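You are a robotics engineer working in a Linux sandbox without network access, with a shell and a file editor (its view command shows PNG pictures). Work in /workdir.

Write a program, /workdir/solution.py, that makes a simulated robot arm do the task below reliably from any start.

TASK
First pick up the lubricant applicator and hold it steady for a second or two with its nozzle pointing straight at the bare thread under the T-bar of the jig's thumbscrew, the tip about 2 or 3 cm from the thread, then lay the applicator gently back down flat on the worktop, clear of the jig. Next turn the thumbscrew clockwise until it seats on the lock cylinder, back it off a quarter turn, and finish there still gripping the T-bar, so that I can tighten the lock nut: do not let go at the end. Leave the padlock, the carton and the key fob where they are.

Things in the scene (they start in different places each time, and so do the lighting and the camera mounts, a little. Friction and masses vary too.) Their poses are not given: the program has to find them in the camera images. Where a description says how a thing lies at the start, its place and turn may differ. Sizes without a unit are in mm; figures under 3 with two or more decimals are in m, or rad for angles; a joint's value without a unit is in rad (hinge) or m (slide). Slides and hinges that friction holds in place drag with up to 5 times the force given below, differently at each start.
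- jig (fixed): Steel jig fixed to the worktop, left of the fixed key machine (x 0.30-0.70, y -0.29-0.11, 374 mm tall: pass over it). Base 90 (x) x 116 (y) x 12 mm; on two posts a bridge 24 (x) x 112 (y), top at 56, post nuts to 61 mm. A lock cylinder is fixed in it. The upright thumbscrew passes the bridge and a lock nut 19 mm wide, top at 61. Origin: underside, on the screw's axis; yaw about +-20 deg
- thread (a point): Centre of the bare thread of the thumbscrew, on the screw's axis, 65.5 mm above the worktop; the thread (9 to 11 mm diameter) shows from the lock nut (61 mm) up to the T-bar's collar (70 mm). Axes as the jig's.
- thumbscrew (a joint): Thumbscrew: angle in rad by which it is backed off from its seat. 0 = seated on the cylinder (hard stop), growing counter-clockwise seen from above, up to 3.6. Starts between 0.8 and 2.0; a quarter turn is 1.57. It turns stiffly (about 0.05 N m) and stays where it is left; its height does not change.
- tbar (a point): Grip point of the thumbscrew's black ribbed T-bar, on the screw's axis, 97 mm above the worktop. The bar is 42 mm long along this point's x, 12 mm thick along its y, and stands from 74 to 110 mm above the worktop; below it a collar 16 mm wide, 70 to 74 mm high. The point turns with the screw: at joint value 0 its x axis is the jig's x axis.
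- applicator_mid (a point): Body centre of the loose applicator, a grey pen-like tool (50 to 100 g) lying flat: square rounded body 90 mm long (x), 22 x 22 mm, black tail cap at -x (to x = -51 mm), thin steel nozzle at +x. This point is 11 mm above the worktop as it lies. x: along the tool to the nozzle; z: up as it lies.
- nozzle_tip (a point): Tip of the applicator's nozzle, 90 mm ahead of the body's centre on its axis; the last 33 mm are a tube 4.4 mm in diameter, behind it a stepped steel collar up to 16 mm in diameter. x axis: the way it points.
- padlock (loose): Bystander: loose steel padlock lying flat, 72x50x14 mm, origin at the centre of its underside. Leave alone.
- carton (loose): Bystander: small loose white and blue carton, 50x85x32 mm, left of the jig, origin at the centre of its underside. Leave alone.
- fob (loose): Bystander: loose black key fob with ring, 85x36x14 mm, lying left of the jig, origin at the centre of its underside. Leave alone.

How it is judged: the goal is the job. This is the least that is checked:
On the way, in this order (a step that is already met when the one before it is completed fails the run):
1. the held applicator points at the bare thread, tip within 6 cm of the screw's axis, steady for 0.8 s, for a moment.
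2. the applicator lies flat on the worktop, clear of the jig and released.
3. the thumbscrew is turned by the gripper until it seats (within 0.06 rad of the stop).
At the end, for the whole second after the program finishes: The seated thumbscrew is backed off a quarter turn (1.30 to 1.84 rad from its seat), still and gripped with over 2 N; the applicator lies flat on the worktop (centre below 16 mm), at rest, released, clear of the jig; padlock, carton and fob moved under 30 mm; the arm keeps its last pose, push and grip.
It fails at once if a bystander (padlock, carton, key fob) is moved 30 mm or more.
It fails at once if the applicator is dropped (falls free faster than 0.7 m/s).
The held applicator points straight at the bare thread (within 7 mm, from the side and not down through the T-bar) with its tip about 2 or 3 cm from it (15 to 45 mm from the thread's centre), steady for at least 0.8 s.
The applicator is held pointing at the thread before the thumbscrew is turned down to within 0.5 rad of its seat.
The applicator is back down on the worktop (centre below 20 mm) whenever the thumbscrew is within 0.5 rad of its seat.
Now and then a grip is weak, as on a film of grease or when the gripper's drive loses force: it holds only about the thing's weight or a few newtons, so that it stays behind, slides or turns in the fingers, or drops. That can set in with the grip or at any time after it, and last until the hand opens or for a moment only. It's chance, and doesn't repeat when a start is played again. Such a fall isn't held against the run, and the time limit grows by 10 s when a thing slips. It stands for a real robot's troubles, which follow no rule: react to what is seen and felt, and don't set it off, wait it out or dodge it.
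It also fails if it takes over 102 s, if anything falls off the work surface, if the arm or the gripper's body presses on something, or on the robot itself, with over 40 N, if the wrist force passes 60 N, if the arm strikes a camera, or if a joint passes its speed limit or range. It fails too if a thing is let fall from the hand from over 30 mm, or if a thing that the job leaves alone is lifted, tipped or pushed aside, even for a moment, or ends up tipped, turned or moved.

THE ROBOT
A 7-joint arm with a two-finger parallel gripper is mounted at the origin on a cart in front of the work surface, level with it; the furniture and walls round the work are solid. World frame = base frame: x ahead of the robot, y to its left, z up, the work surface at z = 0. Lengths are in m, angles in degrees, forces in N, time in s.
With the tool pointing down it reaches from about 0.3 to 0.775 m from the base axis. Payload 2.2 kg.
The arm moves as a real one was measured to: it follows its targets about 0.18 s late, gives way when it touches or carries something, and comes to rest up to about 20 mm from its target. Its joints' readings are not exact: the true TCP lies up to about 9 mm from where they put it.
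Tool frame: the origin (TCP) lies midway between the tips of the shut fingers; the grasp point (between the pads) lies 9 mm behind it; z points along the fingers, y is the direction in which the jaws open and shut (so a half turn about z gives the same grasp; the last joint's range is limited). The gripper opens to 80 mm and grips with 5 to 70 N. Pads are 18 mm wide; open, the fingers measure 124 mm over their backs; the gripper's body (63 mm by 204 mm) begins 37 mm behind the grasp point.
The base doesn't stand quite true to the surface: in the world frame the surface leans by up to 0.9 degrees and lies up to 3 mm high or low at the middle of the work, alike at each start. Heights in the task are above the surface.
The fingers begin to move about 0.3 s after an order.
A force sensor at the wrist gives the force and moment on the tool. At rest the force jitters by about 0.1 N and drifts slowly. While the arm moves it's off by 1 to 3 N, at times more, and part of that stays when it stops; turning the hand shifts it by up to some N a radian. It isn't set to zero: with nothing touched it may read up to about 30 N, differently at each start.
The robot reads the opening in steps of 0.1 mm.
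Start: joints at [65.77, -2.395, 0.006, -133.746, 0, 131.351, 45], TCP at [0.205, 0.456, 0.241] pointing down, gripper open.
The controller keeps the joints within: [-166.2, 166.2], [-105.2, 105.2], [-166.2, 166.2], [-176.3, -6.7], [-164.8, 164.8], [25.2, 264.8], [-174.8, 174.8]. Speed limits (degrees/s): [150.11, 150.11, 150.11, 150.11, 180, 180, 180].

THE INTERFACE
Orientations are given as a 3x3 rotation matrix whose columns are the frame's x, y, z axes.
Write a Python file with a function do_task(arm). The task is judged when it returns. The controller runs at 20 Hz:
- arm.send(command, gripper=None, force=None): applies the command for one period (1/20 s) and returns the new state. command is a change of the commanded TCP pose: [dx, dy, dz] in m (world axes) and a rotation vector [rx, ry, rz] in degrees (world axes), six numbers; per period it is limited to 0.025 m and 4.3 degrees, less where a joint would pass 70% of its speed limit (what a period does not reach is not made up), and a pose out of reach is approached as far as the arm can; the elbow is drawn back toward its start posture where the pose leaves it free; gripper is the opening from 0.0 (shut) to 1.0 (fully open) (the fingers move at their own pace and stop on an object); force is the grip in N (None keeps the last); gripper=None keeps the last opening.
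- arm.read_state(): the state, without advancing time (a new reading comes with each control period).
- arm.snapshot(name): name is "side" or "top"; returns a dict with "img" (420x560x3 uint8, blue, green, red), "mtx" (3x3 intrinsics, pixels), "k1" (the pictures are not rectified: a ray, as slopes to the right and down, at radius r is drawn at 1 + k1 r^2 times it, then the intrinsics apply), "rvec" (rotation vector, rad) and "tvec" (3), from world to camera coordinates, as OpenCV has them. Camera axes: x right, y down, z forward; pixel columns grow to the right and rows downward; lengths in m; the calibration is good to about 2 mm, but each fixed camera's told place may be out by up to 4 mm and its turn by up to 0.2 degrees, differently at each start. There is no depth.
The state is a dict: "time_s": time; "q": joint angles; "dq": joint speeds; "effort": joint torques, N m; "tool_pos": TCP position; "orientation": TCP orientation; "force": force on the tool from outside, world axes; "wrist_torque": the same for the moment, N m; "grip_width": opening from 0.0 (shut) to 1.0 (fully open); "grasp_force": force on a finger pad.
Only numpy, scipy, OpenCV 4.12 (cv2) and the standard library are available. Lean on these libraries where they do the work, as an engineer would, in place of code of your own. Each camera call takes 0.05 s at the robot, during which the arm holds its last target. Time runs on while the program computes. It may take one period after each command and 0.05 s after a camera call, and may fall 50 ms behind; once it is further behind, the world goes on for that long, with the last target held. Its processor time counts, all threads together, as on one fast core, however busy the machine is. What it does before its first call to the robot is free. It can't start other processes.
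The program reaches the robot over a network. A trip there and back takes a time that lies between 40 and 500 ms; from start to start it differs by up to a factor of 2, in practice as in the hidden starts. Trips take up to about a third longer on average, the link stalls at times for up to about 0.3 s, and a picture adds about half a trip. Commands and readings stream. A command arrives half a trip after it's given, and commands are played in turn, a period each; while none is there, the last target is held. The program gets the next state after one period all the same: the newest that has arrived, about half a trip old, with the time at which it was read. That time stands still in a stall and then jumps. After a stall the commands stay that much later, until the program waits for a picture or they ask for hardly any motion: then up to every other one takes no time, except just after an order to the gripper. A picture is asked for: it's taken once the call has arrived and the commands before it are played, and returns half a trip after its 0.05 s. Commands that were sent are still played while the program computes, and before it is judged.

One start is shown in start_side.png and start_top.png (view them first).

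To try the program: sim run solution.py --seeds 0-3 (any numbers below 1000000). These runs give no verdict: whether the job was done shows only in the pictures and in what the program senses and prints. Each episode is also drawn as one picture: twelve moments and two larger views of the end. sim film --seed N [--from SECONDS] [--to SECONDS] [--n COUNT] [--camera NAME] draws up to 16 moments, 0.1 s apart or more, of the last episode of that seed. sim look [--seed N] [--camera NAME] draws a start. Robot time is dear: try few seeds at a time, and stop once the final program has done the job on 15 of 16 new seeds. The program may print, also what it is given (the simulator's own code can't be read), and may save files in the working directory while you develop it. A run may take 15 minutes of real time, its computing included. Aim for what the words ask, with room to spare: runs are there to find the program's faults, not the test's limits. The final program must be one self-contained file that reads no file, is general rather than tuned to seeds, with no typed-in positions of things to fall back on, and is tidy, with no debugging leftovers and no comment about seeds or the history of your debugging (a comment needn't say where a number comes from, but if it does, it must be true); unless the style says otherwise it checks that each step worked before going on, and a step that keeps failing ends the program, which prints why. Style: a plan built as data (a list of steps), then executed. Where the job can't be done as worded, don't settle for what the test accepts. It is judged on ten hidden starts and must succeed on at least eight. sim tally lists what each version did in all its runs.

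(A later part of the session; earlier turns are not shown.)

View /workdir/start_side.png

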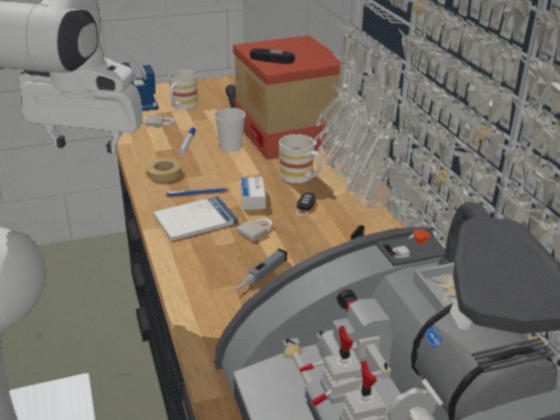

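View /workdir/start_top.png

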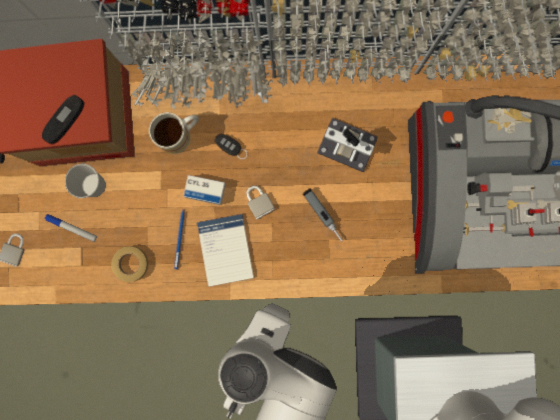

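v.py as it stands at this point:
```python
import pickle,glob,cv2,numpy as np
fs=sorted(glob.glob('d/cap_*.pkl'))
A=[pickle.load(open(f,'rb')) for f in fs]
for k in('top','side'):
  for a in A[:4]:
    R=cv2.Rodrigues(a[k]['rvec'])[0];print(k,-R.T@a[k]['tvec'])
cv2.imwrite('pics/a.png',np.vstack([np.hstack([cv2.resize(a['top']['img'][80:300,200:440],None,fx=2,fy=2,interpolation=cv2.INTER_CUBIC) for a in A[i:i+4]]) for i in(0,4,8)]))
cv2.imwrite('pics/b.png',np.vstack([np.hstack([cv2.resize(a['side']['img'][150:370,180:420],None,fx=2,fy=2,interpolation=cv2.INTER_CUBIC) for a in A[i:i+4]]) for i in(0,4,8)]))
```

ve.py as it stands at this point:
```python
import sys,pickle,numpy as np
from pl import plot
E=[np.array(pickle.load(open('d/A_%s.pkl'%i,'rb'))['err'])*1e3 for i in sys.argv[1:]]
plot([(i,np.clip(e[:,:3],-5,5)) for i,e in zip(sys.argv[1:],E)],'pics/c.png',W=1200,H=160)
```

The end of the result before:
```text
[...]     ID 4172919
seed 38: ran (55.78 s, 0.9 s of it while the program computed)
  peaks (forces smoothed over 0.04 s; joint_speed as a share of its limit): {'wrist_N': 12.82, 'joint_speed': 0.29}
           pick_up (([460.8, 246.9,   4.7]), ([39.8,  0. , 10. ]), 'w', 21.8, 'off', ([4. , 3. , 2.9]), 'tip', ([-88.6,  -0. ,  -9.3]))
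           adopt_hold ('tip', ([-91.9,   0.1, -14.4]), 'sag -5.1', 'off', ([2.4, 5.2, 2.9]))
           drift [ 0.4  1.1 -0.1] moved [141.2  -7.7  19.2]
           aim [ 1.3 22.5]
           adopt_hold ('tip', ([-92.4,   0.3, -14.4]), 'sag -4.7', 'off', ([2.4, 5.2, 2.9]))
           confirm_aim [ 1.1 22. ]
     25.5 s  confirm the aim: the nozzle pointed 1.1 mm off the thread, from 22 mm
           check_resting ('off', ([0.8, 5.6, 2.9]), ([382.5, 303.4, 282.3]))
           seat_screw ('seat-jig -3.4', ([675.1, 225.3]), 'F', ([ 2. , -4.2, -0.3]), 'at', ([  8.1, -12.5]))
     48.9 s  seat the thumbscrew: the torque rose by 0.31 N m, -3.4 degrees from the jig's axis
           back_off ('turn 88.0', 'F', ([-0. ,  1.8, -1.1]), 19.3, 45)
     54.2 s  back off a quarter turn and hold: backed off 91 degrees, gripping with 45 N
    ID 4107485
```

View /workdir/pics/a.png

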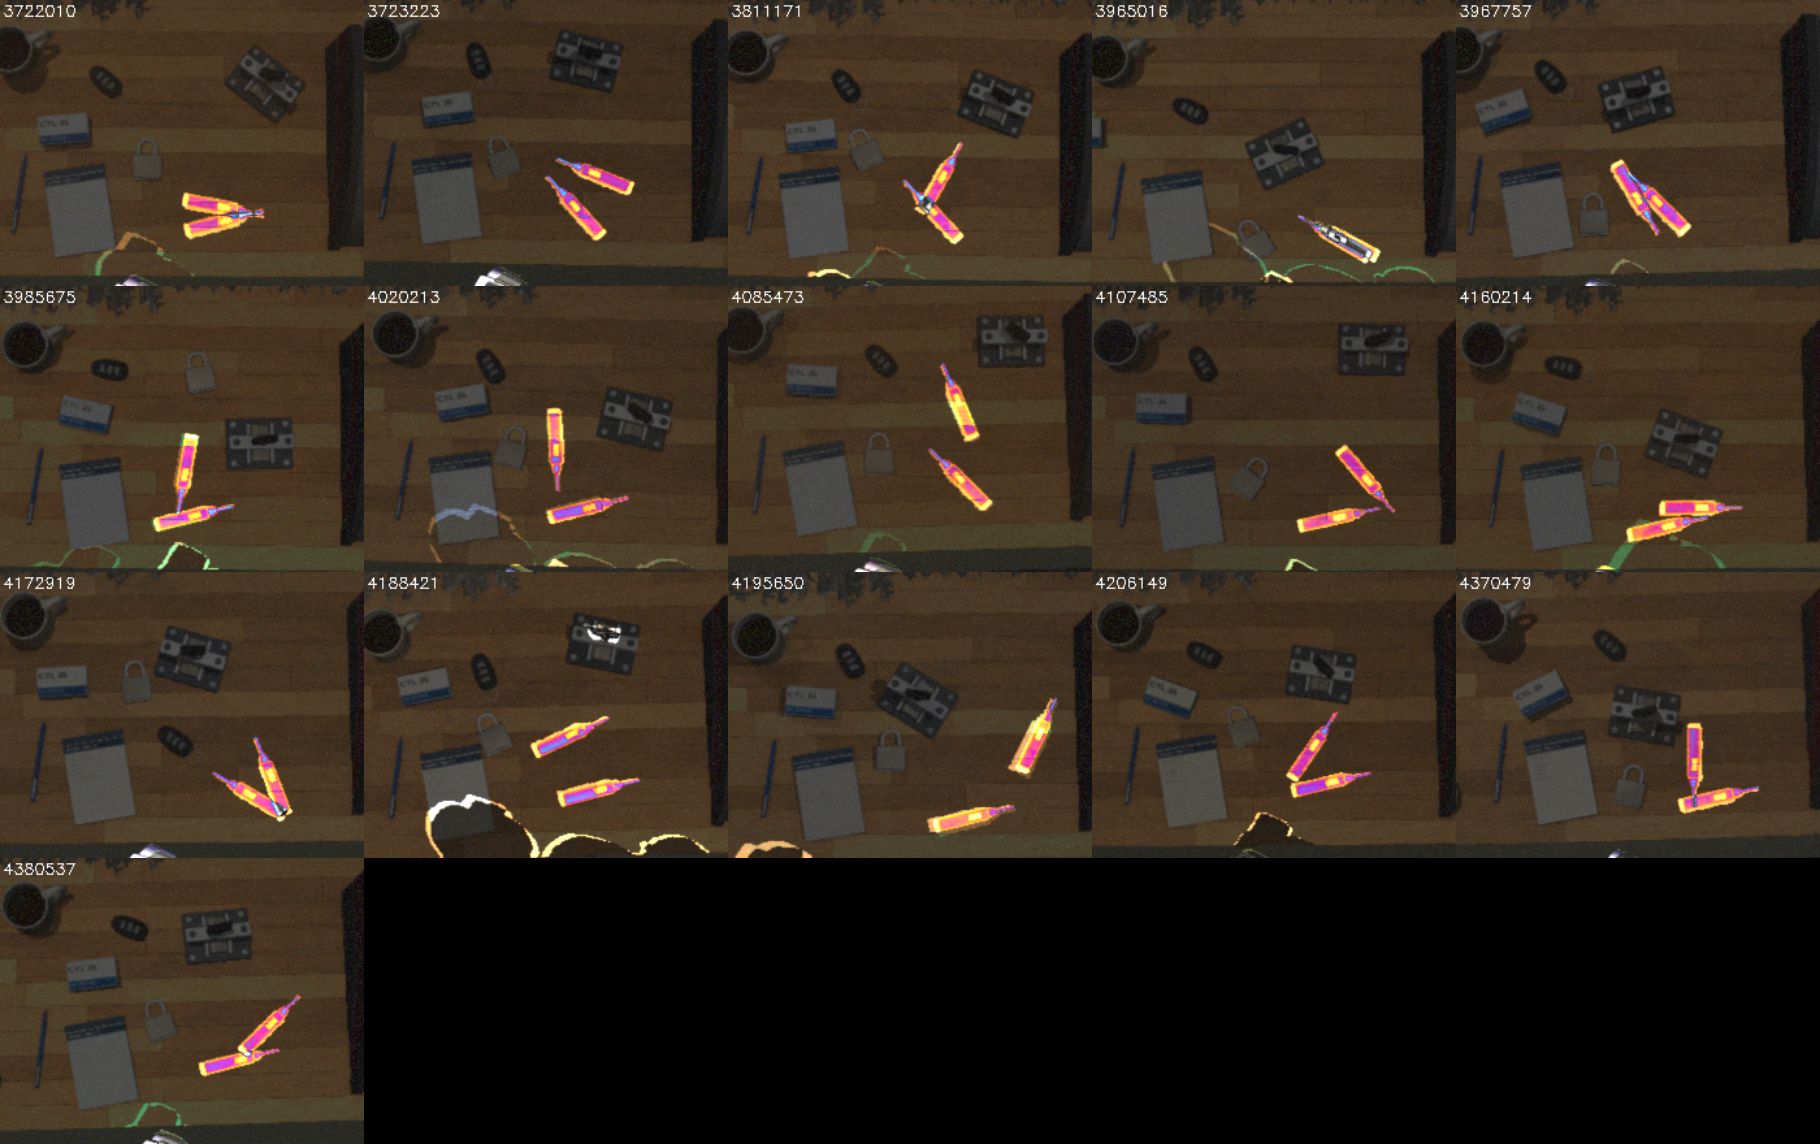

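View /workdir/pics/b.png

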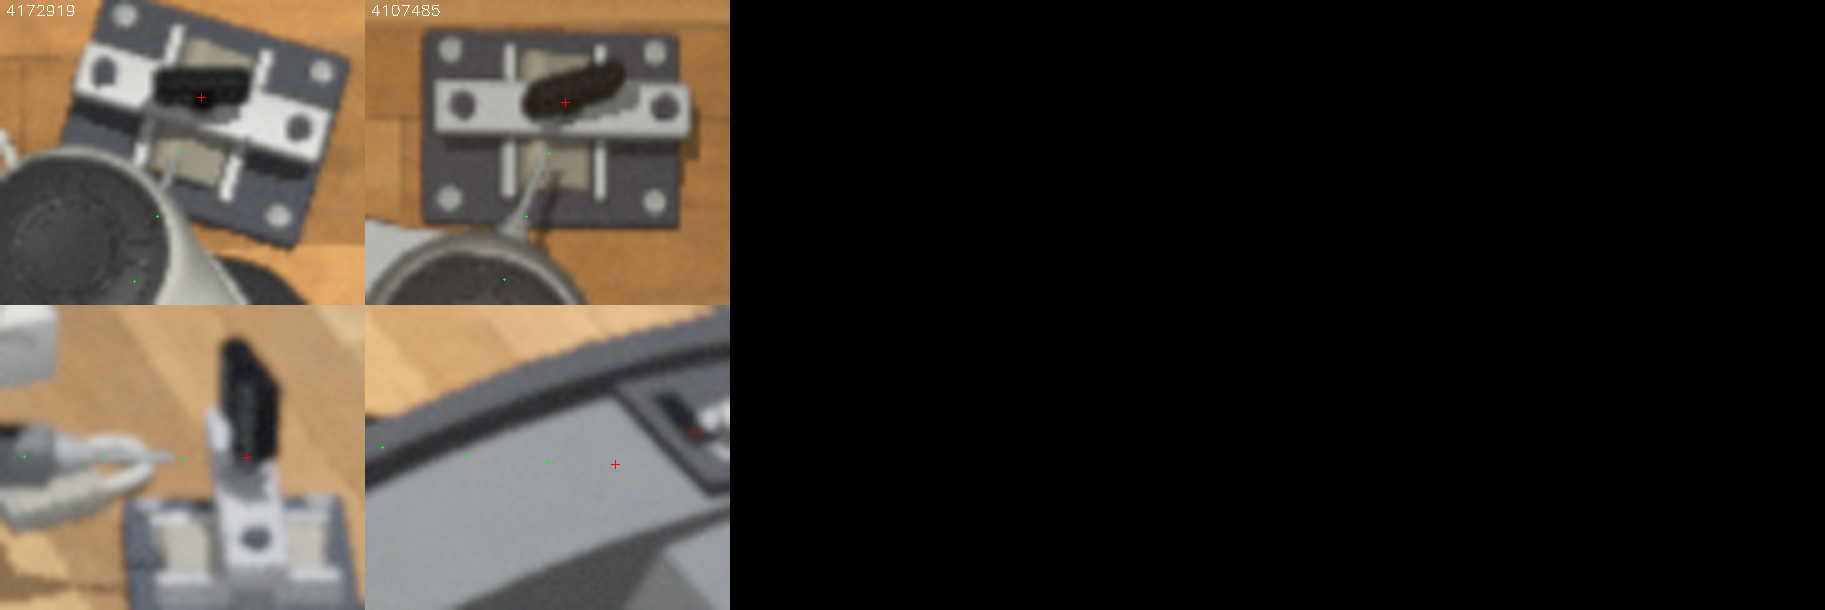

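```bash
cd /workdir; md5sum solution.py; seq 2000 2015 | xargs -P4 -I{} sh -c 'sim run solution.py --seeds {} > f_{}.txt 2>&1'; for s in $(seq 2000 2015); do cat f_$s.txt; done | grep -vE ": done|printed|drawn|^1 run" | sed 's/(forces smoothed.*limit)//'
python3 - <<'E'
import cv2,re,numpy as np
T=[]
for s in range(2000,2016):
    p=re.search(r'picture: (\S+)',open(f'f_{s}.txt').read()).group(1);im=cv2.imread(p);t=im[790:1020,150:500].copy();cv2.putText(t,str(s),(3,15),0,.5,(0,255,255));T.append(cv2.resize(t,None,fx=1.3,fy=1.3))
cv2.imwrite('pics/a.png',np.vstack([np.hstack(T[i:i+4]) for i in range(0,16,4)]))
E
```

View /workdir/pics/a.png

```text
b8410e87faef34a5edbbb02e143b7fc7  solution.py
seed 2000: ran (53.93 s, 0.72 s of it while the program computed)
  peaks : {'wrist_N': 15.94, 'joint_speed': 0.46}
     23.6 s  confirm the aim: the nozzle pointed 1.2 mm off the thread, from 24 mm
     47.4 s  seat the thumbscrew: the torque rose by 0.31 N m, -0.6 degrees from the jig's axis
     52.4 s  back off a quarter turn and hold: backed off 90 degrees, gripping with 41 N
seed 2001: ran (56.52 s, 0.88 s of it while the program computed)
  peaks : {'wrist_N': 12.79, 'joint_speed': 0.39}
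     27.0 s  confirm the aim: the nozzle pointed 0.8 mm off the thread, from 23 mm
     49.9 s  seat the thumbscrew: the torque rose by 0.57 N m, 1.6 degrees from the jig's axis
     55.0 s  back off a quarter turn and hold: backed off 91 degrees, gripping with 41 N
seed 2002: ran (57.11 s, 0.85 s of it while the program computed)
  peaks : {'wrist_N': 12.12, 'joint_speed': 0.43}
     28.0 s  confirm the aim: the nozzle pointed 2.8 mm off the thread, from 27 mm
     50.4 s  seat the thumbscrew: the torque rose by 0.31 N m, -1.5 degrees from the jig's axis
     55.5 s  back off a quarter turn and hold: backed off 91 degrees, gripping with 41 N
seed 2003: ran (69.68 s, 1.38 s of it while the program computed)
  peaks : {'wrist_N': 17.18, 'joint_speed': 0.43}
     11.9 s  measure the nozzle in the hand: FAILED, the applicator is askew in the fingers
     41.5 s  confirm the aim: the nozzle pointed 1.1 mm off the thread, from 24 mm
     63.0 s  seat the thumbscrew: the torque rose by 0.35 N m, 0.6 degrees from the jig's axis
     68.1 s  back off a quarter turn and hold: backed off 91 degrees, gripping with 41 N
seed 2004: ran (50.96 s, 0.75 s of it while the program computed)
  peaks : {'wrist_N': 10.97, 'joint_speed': 0.37}
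     22.6 s  confirm the aim: the nozzle pointed 1.8 mm off the thread, from 25 mm
     44.3 s  seat the thumbscrew: the torque rose by 0.38 N m, 1.6 degrees from the jig's axis
     49.4 s  back off a quarter turn and hold: backed off 91 degrees, gripping with 41 N
seed 2005: ran (55.97 s, 0.79 s of it while the program computed)
  peaks : {'wrist_N': 10.37, 'joint_speed': 0.53}
     27.3 s  confirm the aim: the nozzle pointed 1.6 mm off the thread, from 25 mm
     49.4 s  seat the thumbscrew: the torque rose by 0.30 N m, 1.7 degrees from the jig's axis
     54.5 s  back off a quarter turn and hold: backed off 91 degrees, gripping with 41 N
seed 2006: ran (52.4 s, 0.83 s of it while the program computed)
  peaks : {'wrist_N': 16.33, 'joint_speed': 0.39}
     23.0 s  confirm the aim: the nozzle pointed 3.7 mm off the thread, from 23 mm
     45.5 s  seat the thumbscrew: the torque rose by 0.36 N m, 1.5 degrees from the jig's axis
     50.7 s  back off a quarter turn and hold: backed off 92 degrees, gripping with 50 N
seed 2007: ran (82.68 s, 1.5 s of it while the program computed)
  peaks : {'wrist_N': 13.15, 'joint_speed': 0.39}
     11.8 s  measure the nozzle in the hand: FAILED, the applicator is askew in the fingers
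     29.1 s  pick up the applicator: FAILED, the applicator is not in the fingers
     54.3 s  confirm the aim: the nozzle pointed 0.7 mm off the thread, from 27 mm
     76.0 s  seat the thumbscrew: the torque rose by 0.30 N m, 0.5 degrees from the jig's axis
     81.1 s  back off a quarter turn and hold: backed off 91 degrees, gripping with 41 N
seed 2008: ran (53.53 s, 0.93 s of it while the program computed)
  peaks : {'wrist_N': 12.62, 'joint_speed': 0.47}
     25.2 s  confirm the aim: the nozzle pointed 1.0 mm off the thread, from 23 mm
     46.7 s  seat the thumbscrew: the torque rose by 0.60 N m, 1.5 degrees from the jig's axis
     51.9 s  back off a quarter turn and hold: backed off 92 degrees, gripping with 41 N
seed 2009: ran (71.75 s, 1.24 s of it while the program computed)
  peaks : {'wrist_N': 11.82, 'joint_speed': 0.46}
     13.0 s  measure the nozzle in the hand: FAILED, the applicator is askew in the fingers
     43.3 s  confirm the aim: the nozzle pointed 1.1 mm off the thread, from 24 mm
     65.0 s  seat the thumbscrew: the torque rose by 0.31 N m, -1.0 degrees from the jig's axis
     70.2 s  back off a quarter turn and hold: backed off 91 degrees, gripping with 41 N
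seed 2010: ran (53.62 s, 0.78 s of it while the program computed)
  peaks : {'wrist_N': 13.45, 'joint_speed': 0.42}
     23.9 s  confirm the aim: the nozzle pointed 0.4 mm off the thread, from 22 mm
     46.9 s  seat the thumbscrew: the torque rose by 0.32 N m, 0.9 degrees from the jig's axis
     52.1 s  back off a quarter turn and hold: backed off 90 degrees, gripping with 40 N
seed 2011: ran (52.59 s, 1.09 s of it while the program computed)
  peaks : {'wrist_N': 13.95, 'joint_speed': 0.41}
     24.0 s  confirm the aim: the nozzle pointed 1.8 mm off the thread, from 23 mm
     45.8 s  seat the thumbscrew: the torque rose by 0.32 N m, 0.4 degrees from the jig's axis
     50.9 s  back off a quarter turn and hold: backed off 92 degrees, gripping with 41 N
seed 2012: ran (53.97 s, 1.02 s of it while the program computed)
  peaks : {'wrist_N': 11.1, 'joint_speed': 0.29}
     23.9 s  confirm the aim: the nozzle pointed 0.4 mm off the thread, from 24 mm
     47.2 s  seat the thumbscrew: the torque rose by 0.31 N m, 0.7 degrees from the jig's axis
     52.3 s  back off a quarter turn and hold: backed off 91 degrees, gripping with 42 N
seed 2013: ran (54.69 s, 0.92 s of it while the program computed)
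  peaks : {'wrist_N': 12.52, 'joint_speed': 0.31}
     24.3 s  confirm the aim: the nozzle pointed 0.8 mm off the thread, from 22 mm
     47.7 s  seat the thumbscrew: the torque rose by 0.30 N m, -2.8 degrees from the jig's axis
     52.9 s  back off a quarter turn and hold: backed off 92 degrees, gripping with 45 N
seed 2014: ran (54.29 s, 0.92 s of it while the program computed)
  peaks : {'wrist_N': 10.39, 'joint_speed': 0.4}
     22.7 s  confirm the aim: the nozzle pointed 2.3 mm off the thread, from 25 mm
     47.6 s  seat the thumbscrew: the torque rose by 0.35 N m, 1.0 degrees from the jig's axis
     52.7 s  back off a quarter turn and hold: backed off 91 degrees, gripping with 41 N
seed 2015: ran (66.92 s, 1.1 s of it while the program computed)
  peaks : {'wrist_N': 14.32, 'joint_speed': 0.42}
     10.1 s  pick up the applicator: FAILED, the applicator is not in the fingers
     38.0 s  confirm the aim: the nozzle pointed 1.4 mm off the thread, from 23 mm
     60.2 s  seat the thumbscrew: the torque rose by 0.34 N m, -0.6 degrees from the jig's axis
     65.3 s  back off a quarter turn and hold: backed off 91 degrees, gripping with 41 N
```

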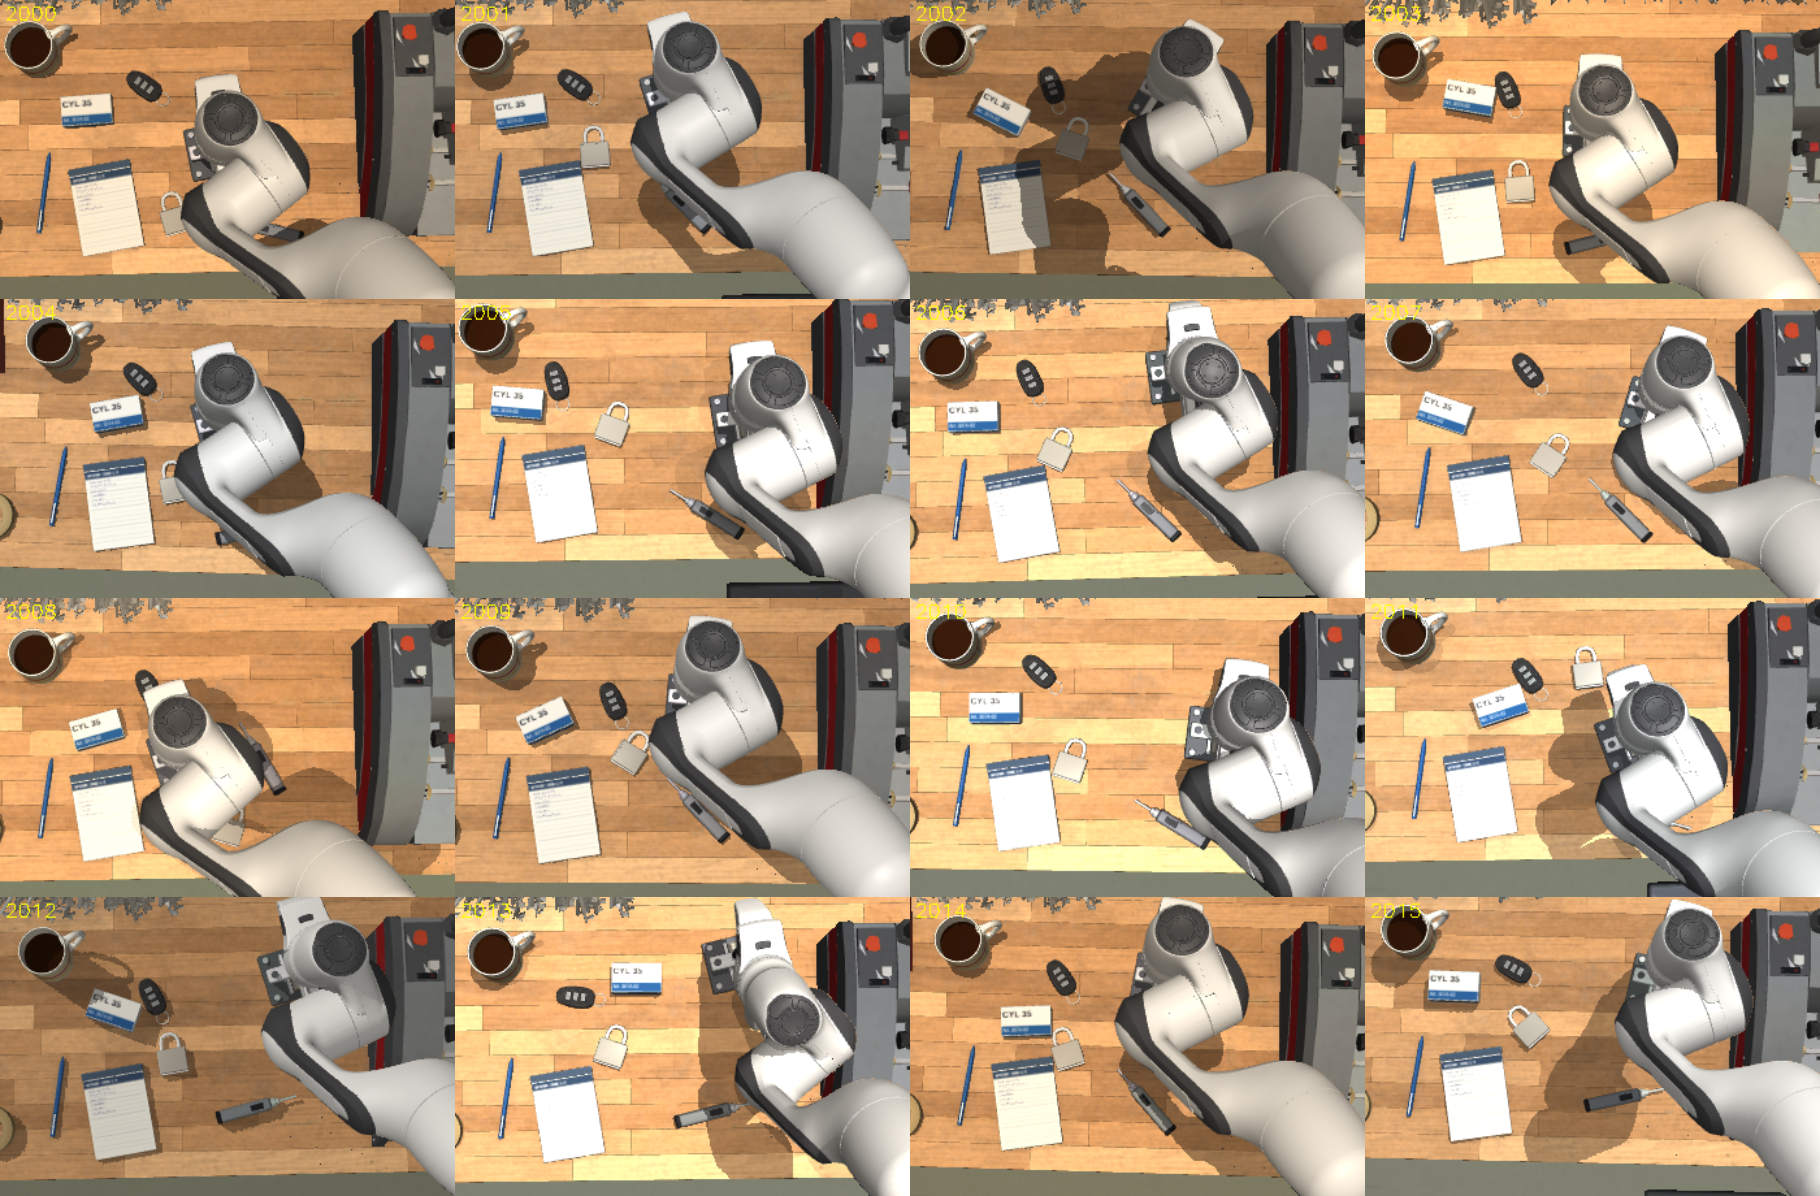

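```bash
cd /workdir; sim film --seed 2015 --from 6 --to 11 --n 6 --camera side; sim film --seed 2007 --from 24.5 --to 29.5 --n 6 --camera side
python3 - <<'E'
import cv2,re,subprocess,numpy as np
T=[]
for s in range(2000,2016):
    t=re.findall(r'([\d.]+) s  look at the T-bar',open(f'f_{s}.txt').read())[-1]
    o=subprocess.run(f'sim film --seed {s} --from 0 --to {float(t)+.3} --n 2 --camera top',shell=True,capture_output=True,text=True).stdout
    im=cv2.imread(re.search(r'picture: (\S+)',o).group(1))
    if s==2000: print(im.shape);cv2.imwrite('pics/c.png',im)
    T.append(im)
np.save('d/T.npy',np.array(T))
E
sim tally | tail -8
```

View /workdir/pics/c.png

```text
picture: /workdir/pics/part_2_2015.png
picture: /workdir/pics/part_3_2007.png
(450, 1200, 3)
version 6, devrun.py: 2 runs, on seeds 27,38; peak wrist force 20 N, highest fall 0 mm, largest shift of a thing to be left alone 0 mm
version 7, devrun.py: 1 runs, on seeds 38; peak wrist force 12 N, highest fall 0 mm, largest shift of a thing to be left alone 0 mm
version 8, devrun.py: 5 runs, on seeds 33-34,36,38,40; peak wrist force 16 N, highest fall 0 mm, largest shift of a thing to be left alone 0 mm
version 9, f2.py: 1 runs, on seeds 14; peak wrist force 10 N, highest fall 0 mm, largest shift of a thing to be left alone 0 mm
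version 10, f1.py: 1 runs, on seeds 18; peak wrist force 14 N, highest fall 16 mm, largest shift of a thing to be left alone 0 mm
version 11, devrun.py: 8 runs, on seeds 22,28,100-105; peak wrist force 16 N, highest fall 0 mm, largest shift of a thing to be left alone 0 mm
version 12, devrun.py: 2 runs, on seeds 38,104; peak wrist force 13 N, highest fall 0 mm, largest shift of a thing to be left alone 0 mm
version 13, solution.py as it stands: 16 runs, on seeds 2000-2015; peak wrist force 17 N, highest fall 1 mm, largest shift of a thing to be left alone 0 mm
```

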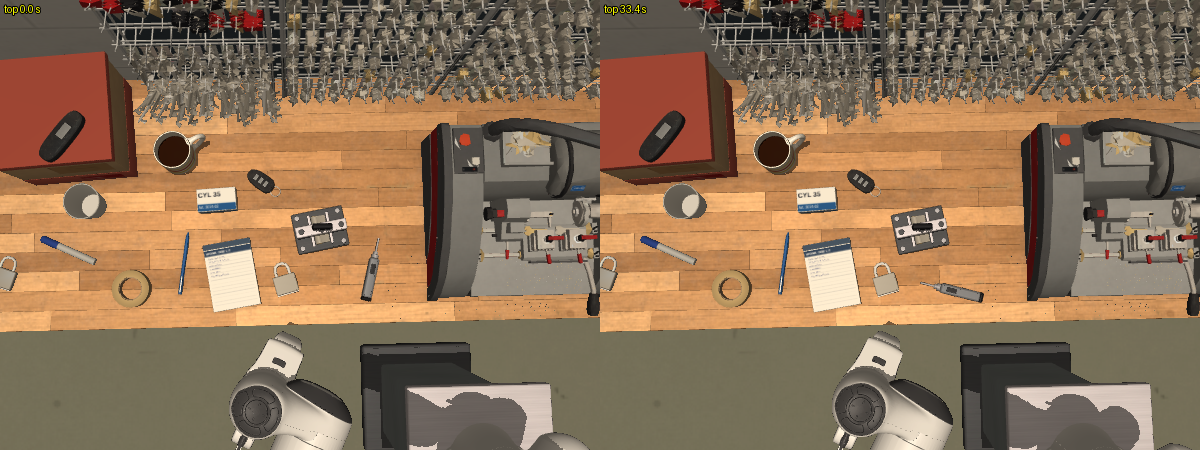

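```bash
cd /workdir; python3 - <<'E'
import cv2,numpy as np
T=[cv2.resize(t[120:340,780:1060],None,fx=1.4,fy=1.4) for t in np.load('d/T.npy')]
cv2.imwrite('pics/a.png',np.vstack([np.hstack(T[i:i+4]) for i in range(0,16,4)]))
cv2.imwrite('pics/b.png',np.vstack([cv2.imread('pics/part_2_2015.png'),cv2.imread('pics/part_3_2007.png')]))
E
md5sum solution.py; grep -nE "open\(|pickle|seed|debug" solution.py; awk 'length>120' solution.py
```

View /workdir/pics/a.png

View /workdir/pics/b.png

```text
b8410e87faef34a5edbbb02e143b7fc7  solution.py
```

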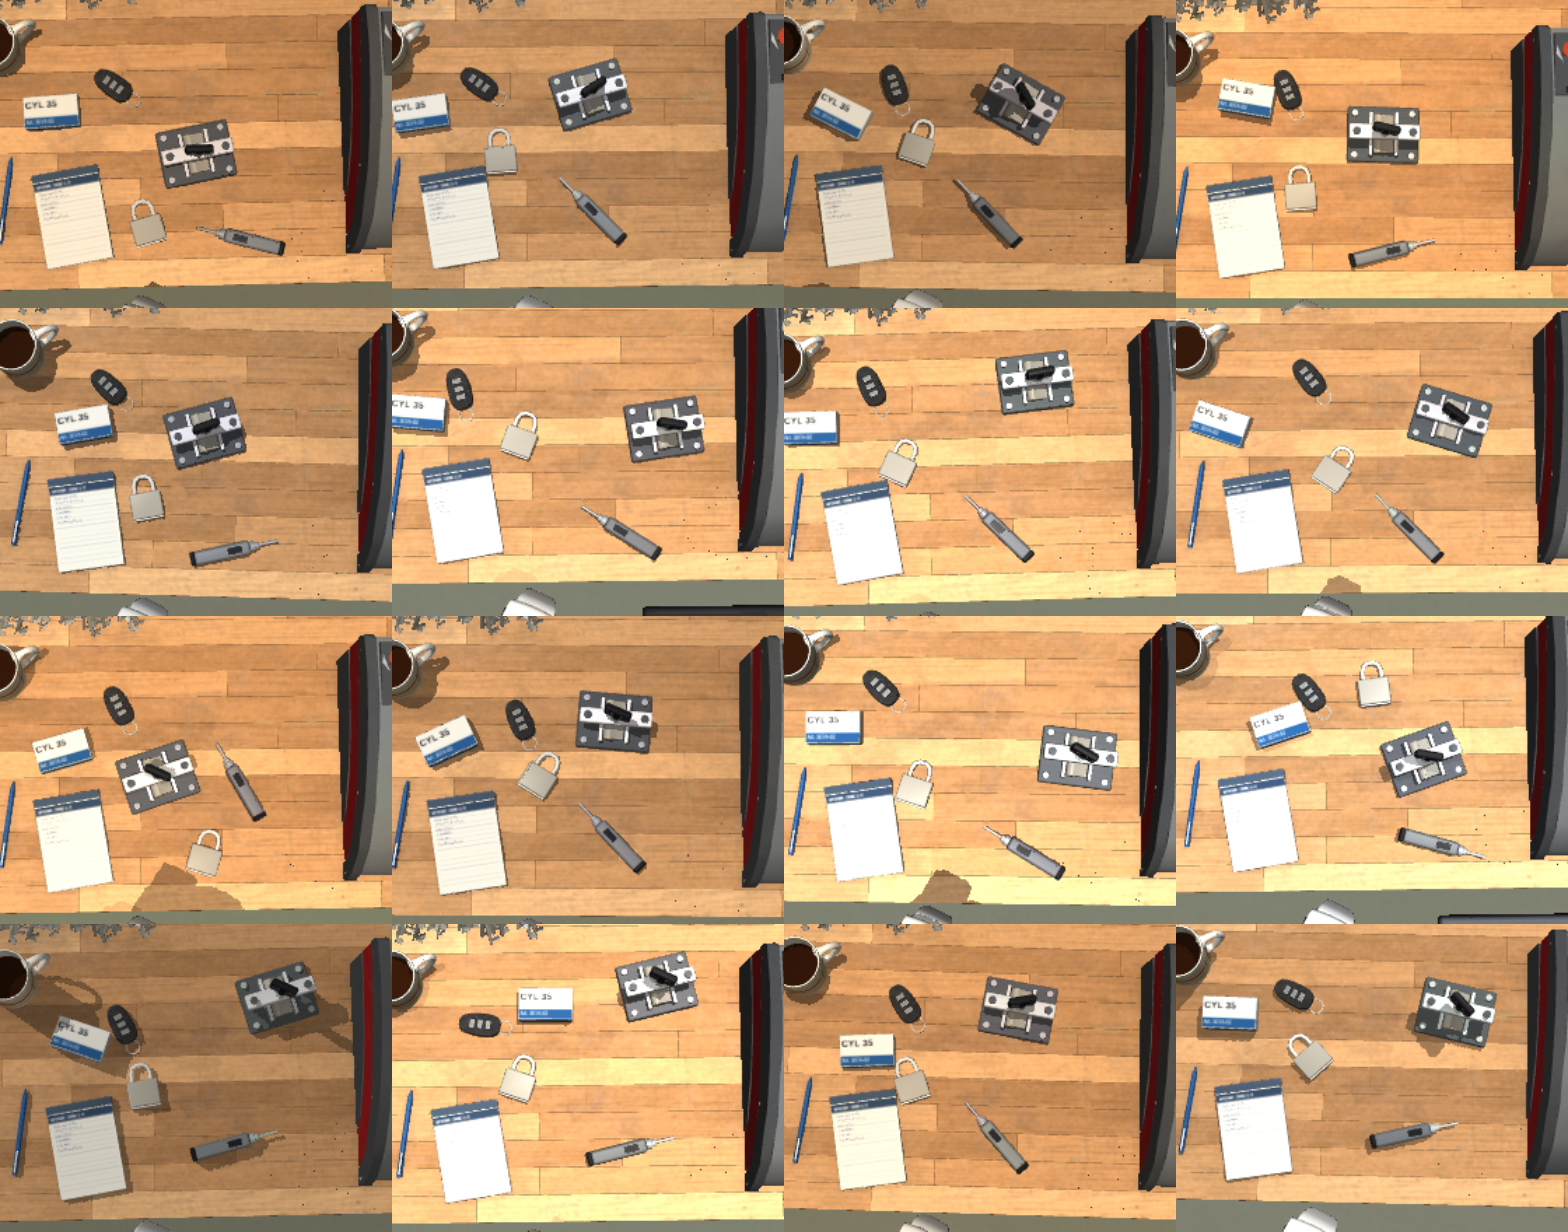

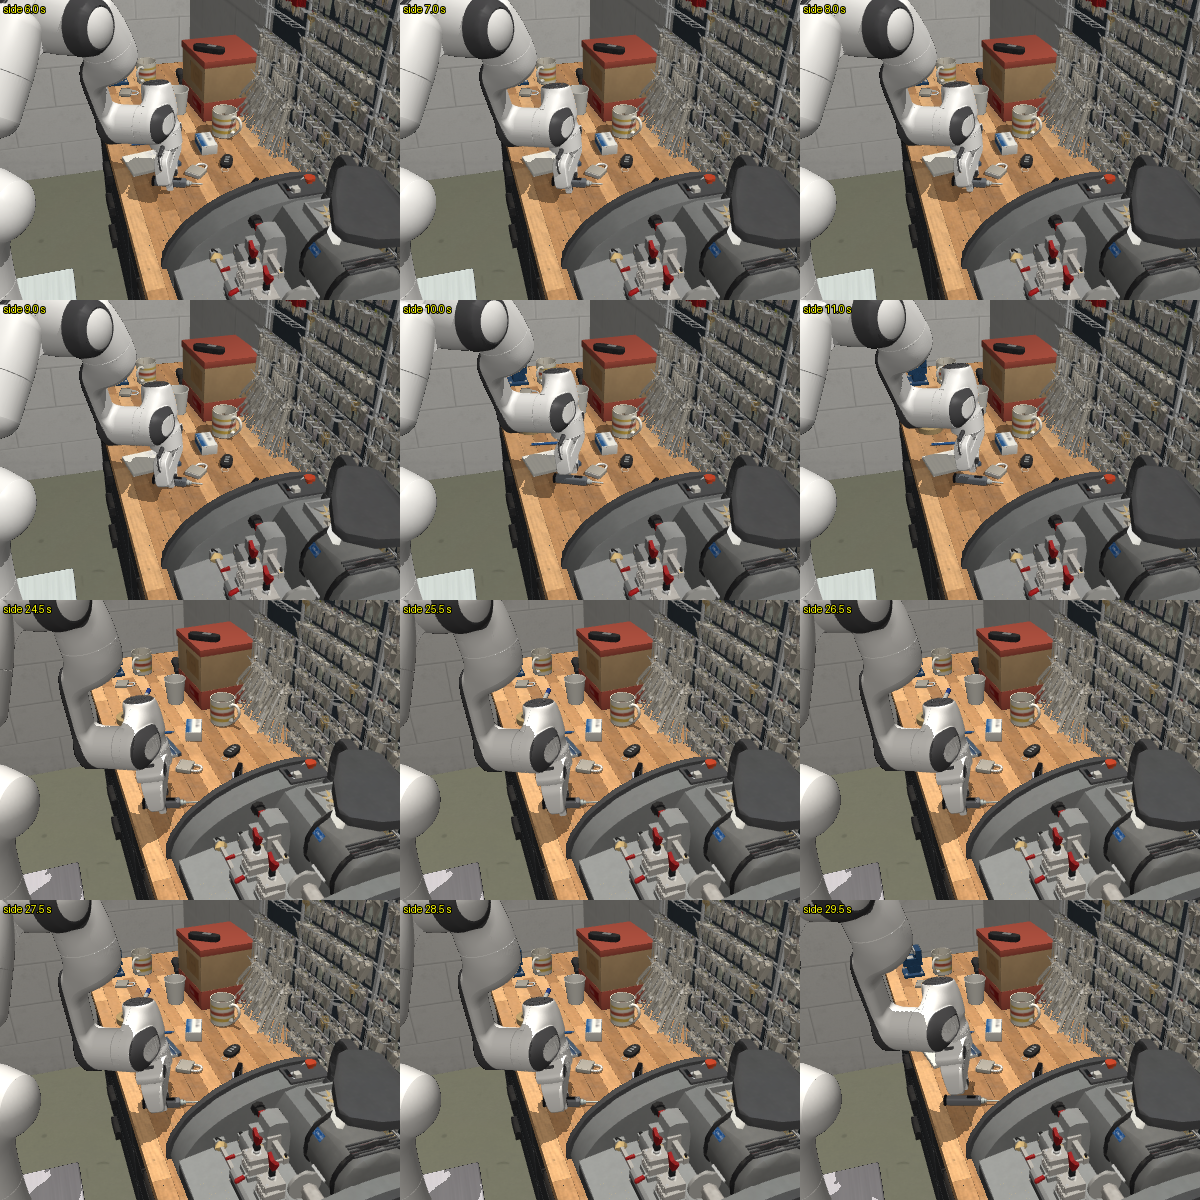

